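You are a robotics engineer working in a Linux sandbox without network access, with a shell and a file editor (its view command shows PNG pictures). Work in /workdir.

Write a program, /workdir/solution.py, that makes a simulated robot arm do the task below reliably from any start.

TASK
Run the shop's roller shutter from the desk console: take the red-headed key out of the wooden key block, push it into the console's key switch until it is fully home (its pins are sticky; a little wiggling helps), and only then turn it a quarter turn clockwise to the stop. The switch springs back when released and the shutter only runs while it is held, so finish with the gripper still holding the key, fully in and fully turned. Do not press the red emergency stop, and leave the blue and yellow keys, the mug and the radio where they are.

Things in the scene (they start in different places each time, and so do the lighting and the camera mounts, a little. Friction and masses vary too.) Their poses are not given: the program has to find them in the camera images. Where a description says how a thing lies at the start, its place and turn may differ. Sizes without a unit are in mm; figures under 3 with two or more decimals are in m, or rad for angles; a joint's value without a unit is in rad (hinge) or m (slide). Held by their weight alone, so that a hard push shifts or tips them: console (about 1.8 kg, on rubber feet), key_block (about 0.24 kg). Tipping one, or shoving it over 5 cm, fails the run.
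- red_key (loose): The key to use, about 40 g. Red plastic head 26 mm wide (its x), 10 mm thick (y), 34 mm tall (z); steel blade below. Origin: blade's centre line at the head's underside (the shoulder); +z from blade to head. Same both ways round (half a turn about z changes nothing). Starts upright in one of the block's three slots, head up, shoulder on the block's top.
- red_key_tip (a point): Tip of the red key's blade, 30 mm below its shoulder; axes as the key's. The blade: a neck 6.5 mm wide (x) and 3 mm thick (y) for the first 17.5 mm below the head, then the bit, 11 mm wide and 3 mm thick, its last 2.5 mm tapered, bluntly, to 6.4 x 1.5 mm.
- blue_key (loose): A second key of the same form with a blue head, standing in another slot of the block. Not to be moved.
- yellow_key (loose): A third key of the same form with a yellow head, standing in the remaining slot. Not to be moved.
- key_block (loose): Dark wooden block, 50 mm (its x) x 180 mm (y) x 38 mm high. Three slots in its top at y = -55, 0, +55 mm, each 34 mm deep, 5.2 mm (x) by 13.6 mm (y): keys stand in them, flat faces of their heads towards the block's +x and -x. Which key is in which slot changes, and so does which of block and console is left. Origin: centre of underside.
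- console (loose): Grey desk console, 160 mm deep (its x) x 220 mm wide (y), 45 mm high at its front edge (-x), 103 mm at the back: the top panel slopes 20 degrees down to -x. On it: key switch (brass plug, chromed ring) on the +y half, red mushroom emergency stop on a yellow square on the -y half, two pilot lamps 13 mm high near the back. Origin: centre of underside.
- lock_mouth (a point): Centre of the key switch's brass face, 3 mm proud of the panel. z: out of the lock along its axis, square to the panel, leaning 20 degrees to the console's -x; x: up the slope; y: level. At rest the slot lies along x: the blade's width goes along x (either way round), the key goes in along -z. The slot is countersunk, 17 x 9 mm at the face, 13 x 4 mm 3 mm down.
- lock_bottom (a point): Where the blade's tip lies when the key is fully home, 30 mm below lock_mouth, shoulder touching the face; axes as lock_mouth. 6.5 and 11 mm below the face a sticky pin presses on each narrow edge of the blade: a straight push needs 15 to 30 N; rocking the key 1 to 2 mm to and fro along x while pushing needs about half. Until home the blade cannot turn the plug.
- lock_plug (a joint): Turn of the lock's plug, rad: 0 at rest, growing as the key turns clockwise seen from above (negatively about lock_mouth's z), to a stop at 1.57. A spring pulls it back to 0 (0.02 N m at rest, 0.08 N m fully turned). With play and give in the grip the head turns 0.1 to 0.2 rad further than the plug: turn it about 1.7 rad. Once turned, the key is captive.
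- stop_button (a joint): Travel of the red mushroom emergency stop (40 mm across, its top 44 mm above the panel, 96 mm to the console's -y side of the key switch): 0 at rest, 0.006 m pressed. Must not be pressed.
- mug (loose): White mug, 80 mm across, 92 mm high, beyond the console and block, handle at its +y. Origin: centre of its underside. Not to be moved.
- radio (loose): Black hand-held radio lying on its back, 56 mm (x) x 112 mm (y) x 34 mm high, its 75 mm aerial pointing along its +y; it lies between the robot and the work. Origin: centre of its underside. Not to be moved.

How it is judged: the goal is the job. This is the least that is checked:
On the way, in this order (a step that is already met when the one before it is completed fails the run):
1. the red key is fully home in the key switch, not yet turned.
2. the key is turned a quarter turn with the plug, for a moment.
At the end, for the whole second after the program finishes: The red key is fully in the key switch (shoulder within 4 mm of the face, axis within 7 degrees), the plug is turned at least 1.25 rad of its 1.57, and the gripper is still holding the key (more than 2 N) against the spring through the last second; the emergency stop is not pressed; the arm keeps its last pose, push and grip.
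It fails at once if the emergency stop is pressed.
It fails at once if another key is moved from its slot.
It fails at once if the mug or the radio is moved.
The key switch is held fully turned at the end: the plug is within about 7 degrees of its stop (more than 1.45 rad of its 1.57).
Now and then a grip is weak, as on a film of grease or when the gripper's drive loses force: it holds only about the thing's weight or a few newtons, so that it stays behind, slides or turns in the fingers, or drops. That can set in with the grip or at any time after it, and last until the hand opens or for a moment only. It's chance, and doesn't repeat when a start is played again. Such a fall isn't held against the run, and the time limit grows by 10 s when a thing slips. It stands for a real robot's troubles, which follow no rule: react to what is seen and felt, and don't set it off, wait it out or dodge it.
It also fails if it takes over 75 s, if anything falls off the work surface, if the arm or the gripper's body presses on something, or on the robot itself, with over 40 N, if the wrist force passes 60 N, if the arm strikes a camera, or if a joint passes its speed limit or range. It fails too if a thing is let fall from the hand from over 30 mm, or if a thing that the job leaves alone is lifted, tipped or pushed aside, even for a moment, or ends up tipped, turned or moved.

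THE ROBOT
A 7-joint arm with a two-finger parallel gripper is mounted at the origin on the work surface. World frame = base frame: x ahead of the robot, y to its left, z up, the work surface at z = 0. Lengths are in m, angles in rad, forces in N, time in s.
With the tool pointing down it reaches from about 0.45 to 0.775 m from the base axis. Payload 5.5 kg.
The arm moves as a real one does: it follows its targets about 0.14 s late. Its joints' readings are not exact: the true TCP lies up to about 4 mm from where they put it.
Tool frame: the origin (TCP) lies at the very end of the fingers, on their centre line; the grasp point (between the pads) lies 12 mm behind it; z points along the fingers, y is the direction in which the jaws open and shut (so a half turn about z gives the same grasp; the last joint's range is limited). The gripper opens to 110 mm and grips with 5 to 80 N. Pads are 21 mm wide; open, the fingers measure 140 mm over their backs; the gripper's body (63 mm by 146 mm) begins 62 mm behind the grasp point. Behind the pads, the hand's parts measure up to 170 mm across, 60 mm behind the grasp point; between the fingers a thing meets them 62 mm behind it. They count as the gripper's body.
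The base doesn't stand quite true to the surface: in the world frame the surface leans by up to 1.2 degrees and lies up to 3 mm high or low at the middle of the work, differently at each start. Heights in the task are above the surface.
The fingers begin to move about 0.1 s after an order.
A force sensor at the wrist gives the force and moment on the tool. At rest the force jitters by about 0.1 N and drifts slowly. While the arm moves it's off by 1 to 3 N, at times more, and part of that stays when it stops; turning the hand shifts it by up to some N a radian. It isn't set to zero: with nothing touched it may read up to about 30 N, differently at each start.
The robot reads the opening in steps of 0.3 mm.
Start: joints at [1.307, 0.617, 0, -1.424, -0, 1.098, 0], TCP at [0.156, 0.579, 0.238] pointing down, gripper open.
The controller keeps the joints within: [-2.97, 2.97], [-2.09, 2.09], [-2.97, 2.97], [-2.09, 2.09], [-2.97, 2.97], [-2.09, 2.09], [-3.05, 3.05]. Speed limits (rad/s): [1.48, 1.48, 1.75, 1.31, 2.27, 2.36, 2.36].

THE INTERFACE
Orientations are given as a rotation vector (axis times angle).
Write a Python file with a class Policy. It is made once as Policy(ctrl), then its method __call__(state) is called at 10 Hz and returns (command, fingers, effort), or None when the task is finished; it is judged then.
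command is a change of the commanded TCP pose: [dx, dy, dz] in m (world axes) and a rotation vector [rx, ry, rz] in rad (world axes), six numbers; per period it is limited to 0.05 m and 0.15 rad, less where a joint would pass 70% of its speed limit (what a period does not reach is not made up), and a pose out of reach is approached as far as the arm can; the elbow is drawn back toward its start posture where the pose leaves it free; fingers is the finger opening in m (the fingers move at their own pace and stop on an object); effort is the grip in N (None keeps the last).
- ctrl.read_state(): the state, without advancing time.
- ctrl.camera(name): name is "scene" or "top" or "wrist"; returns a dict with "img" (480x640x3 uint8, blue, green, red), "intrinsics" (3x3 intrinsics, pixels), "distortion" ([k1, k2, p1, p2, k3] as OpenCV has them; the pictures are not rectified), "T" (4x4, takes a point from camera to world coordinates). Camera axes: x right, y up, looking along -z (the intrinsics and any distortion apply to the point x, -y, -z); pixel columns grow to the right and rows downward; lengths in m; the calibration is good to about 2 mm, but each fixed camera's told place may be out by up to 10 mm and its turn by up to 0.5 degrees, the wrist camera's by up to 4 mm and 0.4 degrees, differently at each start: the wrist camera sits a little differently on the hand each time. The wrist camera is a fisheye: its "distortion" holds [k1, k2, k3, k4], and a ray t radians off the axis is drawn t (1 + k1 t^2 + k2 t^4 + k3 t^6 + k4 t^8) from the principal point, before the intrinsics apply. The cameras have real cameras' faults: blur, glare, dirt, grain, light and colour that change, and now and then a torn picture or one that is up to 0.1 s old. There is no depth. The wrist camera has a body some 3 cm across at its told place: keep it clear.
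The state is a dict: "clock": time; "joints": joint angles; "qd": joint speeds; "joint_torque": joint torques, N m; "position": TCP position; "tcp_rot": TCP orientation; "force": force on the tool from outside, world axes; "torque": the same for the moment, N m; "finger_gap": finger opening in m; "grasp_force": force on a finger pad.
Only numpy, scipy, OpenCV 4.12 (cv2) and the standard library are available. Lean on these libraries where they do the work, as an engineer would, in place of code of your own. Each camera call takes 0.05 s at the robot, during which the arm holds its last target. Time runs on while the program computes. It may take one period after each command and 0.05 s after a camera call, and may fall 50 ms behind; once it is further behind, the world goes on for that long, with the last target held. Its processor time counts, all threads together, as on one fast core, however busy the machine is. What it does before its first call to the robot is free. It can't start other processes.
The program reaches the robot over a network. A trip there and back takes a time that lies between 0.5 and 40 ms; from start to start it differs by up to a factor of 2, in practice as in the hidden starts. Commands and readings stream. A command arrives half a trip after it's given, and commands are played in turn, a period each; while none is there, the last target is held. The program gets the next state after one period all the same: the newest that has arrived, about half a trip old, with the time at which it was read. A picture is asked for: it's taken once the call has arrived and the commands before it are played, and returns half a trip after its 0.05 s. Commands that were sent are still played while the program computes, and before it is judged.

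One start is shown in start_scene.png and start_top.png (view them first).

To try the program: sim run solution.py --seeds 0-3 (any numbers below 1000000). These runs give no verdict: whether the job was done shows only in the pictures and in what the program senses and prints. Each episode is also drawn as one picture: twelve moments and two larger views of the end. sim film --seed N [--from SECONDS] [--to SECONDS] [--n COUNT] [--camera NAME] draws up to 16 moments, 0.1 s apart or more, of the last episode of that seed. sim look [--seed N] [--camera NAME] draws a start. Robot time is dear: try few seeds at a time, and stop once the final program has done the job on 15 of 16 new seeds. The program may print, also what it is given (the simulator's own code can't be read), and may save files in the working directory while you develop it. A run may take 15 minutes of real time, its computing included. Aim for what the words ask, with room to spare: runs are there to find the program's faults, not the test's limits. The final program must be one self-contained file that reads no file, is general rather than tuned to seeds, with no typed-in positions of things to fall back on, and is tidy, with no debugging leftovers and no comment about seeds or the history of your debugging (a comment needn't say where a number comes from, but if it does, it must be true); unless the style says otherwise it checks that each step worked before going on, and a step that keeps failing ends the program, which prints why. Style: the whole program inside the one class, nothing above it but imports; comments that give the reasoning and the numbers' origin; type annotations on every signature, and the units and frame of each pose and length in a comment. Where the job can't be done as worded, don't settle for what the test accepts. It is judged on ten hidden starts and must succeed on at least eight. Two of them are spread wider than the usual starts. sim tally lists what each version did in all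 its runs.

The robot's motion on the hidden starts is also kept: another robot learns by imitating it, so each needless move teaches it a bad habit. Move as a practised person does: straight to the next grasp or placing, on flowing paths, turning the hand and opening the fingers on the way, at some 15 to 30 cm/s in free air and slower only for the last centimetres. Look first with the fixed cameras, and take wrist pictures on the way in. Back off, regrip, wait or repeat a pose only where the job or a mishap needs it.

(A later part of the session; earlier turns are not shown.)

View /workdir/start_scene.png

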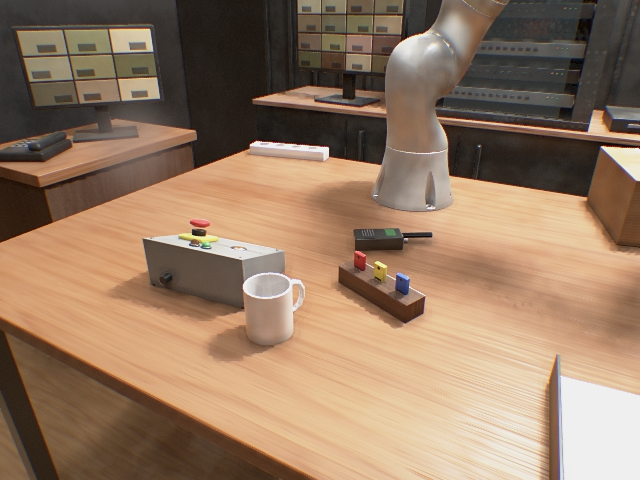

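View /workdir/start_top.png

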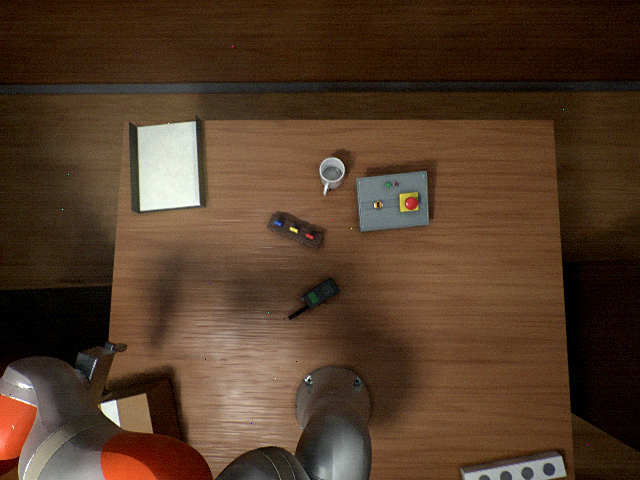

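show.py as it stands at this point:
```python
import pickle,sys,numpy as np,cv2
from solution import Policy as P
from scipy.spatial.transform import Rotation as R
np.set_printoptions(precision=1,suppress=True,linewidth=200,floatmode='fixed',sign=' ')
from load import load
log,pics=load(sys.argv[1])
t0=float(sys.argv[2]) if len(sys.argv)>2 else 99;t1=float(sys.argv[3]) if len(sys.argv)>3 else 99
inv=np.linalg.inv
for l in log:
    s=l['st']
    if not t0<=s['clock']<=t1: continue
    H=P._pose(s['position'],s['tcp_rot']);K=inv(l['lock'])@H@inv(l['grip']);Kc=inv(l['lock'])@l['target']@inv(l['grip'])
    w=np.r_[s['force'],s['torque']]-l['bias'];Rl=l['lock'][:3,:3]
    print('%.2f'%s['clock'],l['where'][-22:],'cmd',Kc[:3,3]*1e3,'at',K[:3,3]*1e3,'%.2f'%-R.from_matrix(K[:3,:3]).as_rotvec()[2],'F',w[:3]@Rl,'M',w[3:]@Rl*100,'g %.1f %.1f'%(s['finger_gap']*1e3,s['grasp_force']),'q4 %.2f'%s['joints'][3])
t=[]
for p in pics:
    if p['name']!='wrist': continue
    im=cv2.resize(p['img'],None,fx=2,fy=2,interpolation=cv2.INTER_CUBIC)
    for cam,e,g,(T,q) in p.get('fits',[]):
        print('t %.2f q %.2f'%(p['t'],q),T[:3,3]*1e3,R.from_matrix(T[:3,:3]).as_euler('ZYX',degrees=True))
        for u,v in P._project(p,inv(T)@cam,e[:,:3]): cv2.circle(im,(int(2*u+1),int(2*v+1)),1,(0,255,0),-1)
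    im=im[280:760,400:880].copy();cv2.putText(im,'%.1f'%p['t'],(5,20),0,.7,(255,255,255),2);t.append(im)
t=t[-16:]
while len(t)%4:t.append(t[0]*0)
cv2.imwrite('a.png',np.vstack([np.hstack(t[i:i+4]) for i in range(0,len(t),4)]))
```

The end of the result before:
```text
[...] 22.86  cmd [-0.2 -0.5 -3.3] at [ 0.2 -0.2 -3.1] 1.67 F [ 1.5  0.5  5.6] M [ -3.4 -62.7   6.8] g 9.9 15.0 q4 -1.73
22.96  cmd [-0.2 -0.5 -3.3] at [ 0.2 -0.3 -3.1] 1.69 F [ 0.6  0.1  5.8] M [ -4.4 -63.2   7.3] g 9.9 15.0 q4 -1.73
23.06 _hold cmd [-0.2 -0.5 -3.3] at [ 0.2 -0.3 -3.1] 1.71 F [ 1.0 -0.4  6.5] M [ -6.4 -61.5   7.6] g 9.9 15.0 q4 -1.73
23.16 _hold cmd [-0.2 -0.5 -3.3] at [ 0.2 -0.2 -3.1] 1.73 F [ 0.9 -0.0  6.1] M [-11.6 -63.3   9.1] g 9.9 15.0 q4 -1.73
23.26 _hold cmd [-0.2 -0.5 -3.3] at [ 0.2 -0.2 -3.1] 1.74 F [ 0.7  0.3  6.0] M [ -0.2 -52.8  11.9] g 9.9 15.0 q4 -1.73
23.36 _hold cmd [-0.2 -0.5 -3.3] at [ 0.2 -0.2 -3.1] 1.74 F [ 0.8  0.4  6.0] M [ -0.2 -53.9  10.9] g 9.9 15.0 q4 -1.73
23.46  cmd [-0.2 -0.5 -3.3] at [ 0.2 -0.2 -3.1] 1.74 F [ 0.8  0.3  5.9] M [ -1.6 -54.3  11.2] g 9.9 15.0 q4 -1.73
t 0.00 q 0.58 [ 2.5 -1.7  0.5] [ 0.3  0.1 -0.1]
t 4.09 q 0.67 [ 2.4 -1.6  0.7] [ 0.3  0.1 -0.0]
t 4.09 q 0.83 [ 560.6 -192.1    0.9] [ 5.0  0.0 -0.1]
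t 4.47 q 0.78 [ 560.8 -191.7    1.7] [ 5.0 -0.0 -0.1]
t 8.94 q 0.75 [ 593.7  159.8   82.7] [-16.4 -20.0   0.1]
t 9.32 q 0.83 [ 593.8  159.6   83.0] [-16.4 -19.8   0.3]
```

```bash
cd /workdir; python3 show.py 39663 4 25 | cut -c1-150 | awk 'NR%3==0 || /^t /'; ls pics
```

View /workdir/a.png

```text
4.34 _close_in cmd [ 146.0 -331.3  -35.2] at [ 154.5 -331.5  -14.2] -1.53 F [ -5.1  -4.4 -16.8] M [  2.1 -25.1   6.1] g 43.9 0.0 q4 -1.36
4.72 _close_in cmd [ 136.8 -331.3  -60.5] at [ 144.6 -331.3  -39.3] -1.53 F [ -4.4  -5.0 -16.1] M [  2.0 -26.0   6.6] g 43.9 0.0 q4 -1.37
5.02 _close_in cmd [ 129.0 -331.3  -81.9] at [ 135.4 -331.3  -64.5] -1.53 F [ -6.1  -4.9 -17.5] M [  1.7 -26.3   6.3] g 43.9 0.0 q4 -1.37
5.32 _hold cmd [ 127.4 -331.3  -86.3] at [ 128.4 -331.3  -83.4] -1.53 F [ -5.7  -4.3 -18.4] M [  2.4 -26.5   6.6] g 43.9 0.0 q4 -1.37
5.62 _hold cmd [ 127.4 -331.3  -86.3] at [ 127.4 -331.2  -86.3] -1.53 F [ -5.5  -4.7 -15.2] M [  1.5 -14.7   7.6] g 9.9 15.0 q4 -1.37
6.00 _follow cmd [ 132.9 -331.3  -71.3] at [ 127.4 -331.3  -86.2] -1.53 F [ -6.0  -4.7 -18.3] M [  1.9 -26.1   6.4] g 9.9 15.0 q4 -1.37
6.30 _follow cmd [ 145.2 -331.3  -37.5] at [ 134.5 -331.3  -66.8] -1.53 F [ -4.9  -4.5 -17.9] M [  2.0 -26.8   6.8] g 9.9 15.0 q4 -1.37
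6.60 _follow cmd [ 169.7 -329.0   33.0] at [ 149.1 -331.2  -27.0] -1.52 F [ -6.1  -6.1 -19.4] M [  2.6 -27.2   7.2] g 9.9 15.0 q4 -1.37
6.90 _follow cmd [ 149.8 -274.8   71.1] at [ 167.3 -320.0   40.5] -1.36 F [ -3.4  -6.9 -14.4] M [-16.3 -28.8  13.5] g 9.9 15.0 q4 -1.40
7.20 _follow cmd [ 121.6 -219.2   88.6] at [ 145.8 -265.8   73.9] -1.07 F [ -4.4  -5.1 -17.1] M [-16.8  -9.0  13.0] g 9.9 15.0 q4 -1.55
7.50 _follow cmd [  94.2 -168.5  100.4] at [ 117.5 -210.8   90.4] -0.74 F [ -4.9  -4.4 -17.6] M [-24.8  10.1  13.9] g 9.9 15.0 q4 -1.69
7.80 _follow cmd [  67.7 -120.7  109.2] at [  90.2 -160.9  101.7] -0.44 F [ -6.2  -5.3 -15.8] M [-27.2  28.0  13.4] g 9.9 15.0 q4 -1.79
8.10 _follow cmd [ 37.3 -66.4 115.3] at [  63.3 -112.6  110.1] -0.20 F [ -3.5  -5.1 -15.3] M [-27.6  39.5  10.8] g 9.9 15.0 q4 -1.84
8.40 _follow cmd [  6.3 -11.2 107.9] at [ 31.8 -56.0 114.8] -0.04 F [ -5.3  -4.1 -17.1] M [-20.4  51.2   7.9] g 9.9 15.0 q4 -1.83
8.70 _follow cmd [-0.0 -0.0 90.0] at [  4.6  -7.8 103.3] -0.00 F [ -6.3  -3.1 -17.2] M [-9.5 58.3  8.9] g 9.9 15.0 q4 -1.80
9.08 _close_in cmd [  0.1   0.2  56.8] at [  2.9   2.1  78.0] 0.01 F [ -5.9  -5.2 -16.8] M [-21.8  52.0   9.1] g 9.9 15.0 q4 -1.79
9.47 _close_in cmd [-0.0  0.0 36.7] at [  0.0   0.3  51.9] -0.00 F [ -5.4  -4.5 -17.2] M [-21.1  51.4   8.5] g 9.9 15.0 q4 -1.79
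9.77 _hold cmd [-0.0  0.0 35.0] at [-0.0 -0.0 36.4] 0.00 F [ -5.8  -5.0 -17.9] M [-21.4  51.2   8.8] g 9.9 15.0 q4 -1.79
10.15  cmd [-0.0  0.0 33.0] at [ 0.1 -0.1 35.0] 0.00 F [-0.0  0.1  0.1] M [ 0.5 -0.1  0.3] g 9.9 15.0 q4 -1.79
10.45  cmd [ 0.0 -0.0 30.0] at [  0.1   0.0  32.5] 0.00 F [ 0.0  0.1 -0.0] M [ 0.9  0.3  0.1] g 9.9 15.0 q4 -1.78
10.75  cmd [  0.0   0.0  27.0] at [ 0.0 -0.0 29.5] 0.00 F [ 0.2  0.4 -0.1] M [ 0.0  0.1 -0.6] g 9.9 15.0 q4 -1.78
11.05  cmd [  0.0   0.0  24.0] at [ 0.0 -0.0 26.5] 0.00 F [ 0.2  0.1  0.3] M [ 0.3  0.1  0.2] g 9.9 15.0 q4 -1.78
11.35  cmd [  0.0   0.0  21.0] at [ 0.0 -0.0 23.5] 0.00 F [-0.4  0.0  1.5] M [ 3.7  6.6  0.2] g 9.9 15.0 q4 -1.78
11.65  cmd [  0.0   0.0  18.0] at [ 0.0 -0.1 20.5] 0.00 F [-0.2 -0.0 -0.0] M [ 1.3  6.3 -0.0] g 9.9 15.0 q4 -1.78
11.95  cmd [  0.0   0.0  15.0] at [  0.1   0.0  17.6] 0.00 F [ 0.6 -0.0  2.4] M [-1.6 -2.7 -0.4] g 9.9 15.0 q4 -1.77
12.25  cmd [  0.0   0.0  12.0] at [  0.1   0.0  14.6] 0.00 F [ 0.5 -0.0  1.7] M [-1.4 -2.6 -0.0] g 9.9 15.0 q4 -1.77
12.55  cmd [ 0.0  0.0  9.0] at [  0.1   0.1  11.6] 0.00 F [ 0.6  0.2  3.1] M [ 8.8 -5.8 -0.5] g 9.9 15.0 q4 -1.77
12.85  cmd [ 0.1  0.0  6.0] at [ 0.1  0.1  8.6] 0.00 F [ 0.5  0.9  0.8] M [  9.1 -11.6  -0.2] g 9.9 15.0 q4 -1.77
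13.15  cmd [ 0.1  0.0  3.0] at [ 0.2  0.1  5.5] 0.00 F [ 0.6  0.2  1.2] M [ 4.1 -4.7  0.0] g 9.9 15.0 q4 -1.76
13.45  cmd [ 0.1  0.1  2.4] at [ 0.1  0.0  3.0] 0.00 F [ 0.5 -0.1  0.3] M [  2.1 -14.0   0.3] g 9.9 15.0 q4 -1.76
13.75  cmd [ 0.1  0.1  1.8] at [ 0.2  0.1  2.3] 0.00 F [ 1.0  0.1  0.1] M [  0.3 -19.6  -0.0] g 9.9 15.0 q4 -1.76
14.05  cmd [ 0.2  0.1  1.2] at [ 0.2  0.0  1.7] 0.00 F [ 1.1  0.0  0.2] M [ -2.0 -18.4  -0.2] g 9.9 15.0 q4 -1.76
14.35  cmd [ 0.2  0.1  0.6] at [ 0.3  0.1  1.1] 0.00 F [ 0.8 -0.0  0.1] M [ -3.2 -15.2  -0.1] g 9.9 15.0 q4 -1.76
14.65  cmd [ 0.2  0.1 -0.0] at [ 0.2  0.1  0.5] 0.00 F [ 0.8  0.1  0.2] M [ -2.6 -11.7   0.1] g 9.9 15.0 q4 -1.76
14.95  cmd [ 0.2  0.1 -0.6] at [ 0.3  0.1 -0.1] 0.00 F [ 0.4 -0.0  0.2] M [-3.8 -9.7  0.3] g 9.9 15.0 q4 -1.76
15.25  cmd [ 0.2  0.1 -1.2] at [ 0.3  0.1 -0.7] 0.00 F [ 0.2  0.1  0.2] M [-2.7 -8.0  0.1] g 9.9 15.0 q4 -1.76
15.55  cmd [ 0.2  0.1 -1.8] at [ 0.3  0.0 -1.3] 0.00 F [ 0.3  0.1  0.3] M [-2.0 -5.7 -0.1] g 9.9 15.0 q4 -1.76
15.85  cmd [ 0.2  0.1 -2.4] at [ 0.3  0.1 -1.9] 0.00 F [ 0.0  0.1  0.3] M [-2.6 -2.3  1.2] g 9.9 15.0 q4 -1.76
16.15  cmd [ 0.2  0.1 -3.0] at [ 0.2  0.1 -2.5] 0.00 F [-0.0  0.0  0.3] M [-2.3 -0.4  0.3] g 9.9 15.0 q4 -1.76
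16.45  cmd [ 0.2  0.1 -3.6] at [ 0.3  0.0 -3.1] 0.00 F [ 0.1 -0.0  0.1] M [-2.4 -0.1 -0.3] g 9.9 15.0 q4 -1.76
16.75  cmd [ 0.3  0.1 -4.2] at [ 0.3  0.1 -3.7] 0.00 F [ 0.1 -0.1  0.2] M [-2.9 -0.2 -0.7] g 9.9 15.0 q4 -1.76
17.05  cmd [ 0.3  0.1 -4.8] at [ 0.3  0.1 -4.3] 0.00 F [ 0.1 -0.1  0.1] M [-2.0 -0.0  0.2] g 9.9 15.0 q4 -1.76
17.35 _hold cmd [ 0.3  0.1 -5.0] at [ 0.3  0.0 -4.9] 0.00 F [ 0.0  0.2  0.0] M [-2.5  0.5  0.4] g 9.9 15.0 q4 -1.76
17.65  cmd [ 0.3  0.1 -5.3] at [ 0.2  0.0 -5.0] 0.00 F [ 0.1 -0.1  0.0] M [-2.3 -0.1 -0.1] g 9.9 15.0 q4 -1.76
18.03  cmd [ 0.3  0.1 -5.4] at [ 0.2  0.0 -5.3] 0.03 F [ 0.2 -0.8  0.6] M [-9.0  1.2 -0.5] g 9.9 15.0 q4 -1.75
18.33  cmd [ 0.3  0.0 -5.6] at [ 0.3 -0.1 -5.5] 0.09 F [ 0.1 -1.6  0.4] M [-38.7   4.5   0.4] g 9.9 15.0 q4 -1.75
18.63  cmd [ 0.3 -0.0 -5.7] at [ 0.3 -0.1 -5.6] 0.15 F [-0.1 -1.4  1.3] M [-36.7   6.4   1.8] g 9.9 15.0 q4 -1.75
18.93  cmd [ 0.3 -0.1 -5.9] at [ 0.3 -0.2 -5.8] 0.23 F [-0.2 -0.8  1.8] M [-26.1   9.3   1.8] g 9.9 15.0 q4 -1.75
19.23  cmd [ 0.3 -0.1 -6.0] at [ 0.2 -0.1 -5.9] 0.41 F [-0.1 -1.4  2.4] M [-17.4  15.0   0.5] g 9.9 15.0 q4 -1.75
19.53  cmd [ 0.2 -0.1 -6.1] at [ 0.2 -0.1 -6.0] 0.59 F [-0.2 -0.5  2.1] M [-5.7 21.3 -1.2] g 9.9 15.0 q4 -1.75
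19.83  cmd [ 0.2 -0.1 -6.2] at [ 0.3 -0.1 -6.1] 0.77 F [-0.3 -0.6  2.5] M [ 2.7 25.1 -2.1] g 9.9 15.0 q4 -1.75
20.13  cmd [ 0.2 -0.1 -6.3] at [ 0.2 -0.1 -6.2] 0.95 F [-0.4 -0.0  2.9] M [ 6.4 31.8 -2.8] g 9.9 15.0 q4 -1.75
20.43  cmd [ 0.2 -0.1 -6.4] at [ 0.2 -0.1 -6.3] 1.13 F [-0.9  0.1  3.3] M [13.0 34.1 -4.5] g 9.9 15.0 q4 -1.75
20.73  cmd [ 0.2 -0.1 -6.5] at [ 0.2 -0.1 -6.4] 1.31 F [-0.7  0.6  3.5] M [19.2 35.1 -5.9] g 9.9 15.0 q4 -1.75
21.03  cmd [ 0.2 -0.1 -6.5] at [ 0.2 -0.1 -6.5] 1.48 F [-0.6  0.8  4.3] M [20.4 34.5 -7.6] g 9.9 15.0 q4 -1.75
21.33  cmd [ 0.1 -0.1 -6.6] at [ 0.2 -0.1 -6.5] 1.55 F [-0.1  0.1  4.6] M [13.9 22.1 -8.1] g 9.9 15.0 q4 -1.75
21.63  cmd [ 0.1 -0.1 -6.7] at [ 0.2 -0.1 -6.6] 1.61 F [-0.5 -0.0  4.1] M [18.1 20.5 -8.2] g 9.9 15.0 q4 -1.75
21.93  cmd [ 0.1 -0.1 -6.7] at [ 0.2 -0.0 -6.6] 1.67 F [ 0.3 -0.3  4.0] M [22.7 20.5 -8.6] g 9.9 15.0 q4 -1.75
22.23 _hold cmd [ 0.2 -0.1 -6.7] at [ 0.3 -0.1 -6.7] 1.73 F [ 0.0 -0.1  3.7] M [26.1 19.8 -8.7] g 9.9 15.0 q4 -1.75
22.53  cmd [ 0.2 -0.1 -6.7] at [ 0.2 -0.0 -6.7] 1.74 F [-0.5  0.3  3.9] M [35.3 31.1 -7.1] g 9.9 15.0 q4 -1.75
t 0.00 q 0.68 [ 1.4 -2.0 -1.1] [-0.0 -0.1 -0.0]
t 3.97 q 0.68 [ 1.4 -2.2 -1.1] [-0.0 -0.1  0.1]
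t 3.97 q 0.69 [ 621.2 -130.9   -0.8] [-16.5  -0.0   0.0]
t 4.34 q 0.67 [ 621.3 -130.7   -0.5] [-16.5  -0.1   0.1]
t 8.80 q 0.78 [ 555.9  226.7   79.9] [-13.9 -20.0  -0.1]
t 9.18 q 0.78 [ 555.8  226.8   80.3] [-14.0 -19.9   0.2]
film_20_0.png
film_20_1.png
film_20_2.png
film_20_3.png
film_22_0.png
film_22_1.png
film_23_1.png
film_25_0.png
film_25_2.png
```

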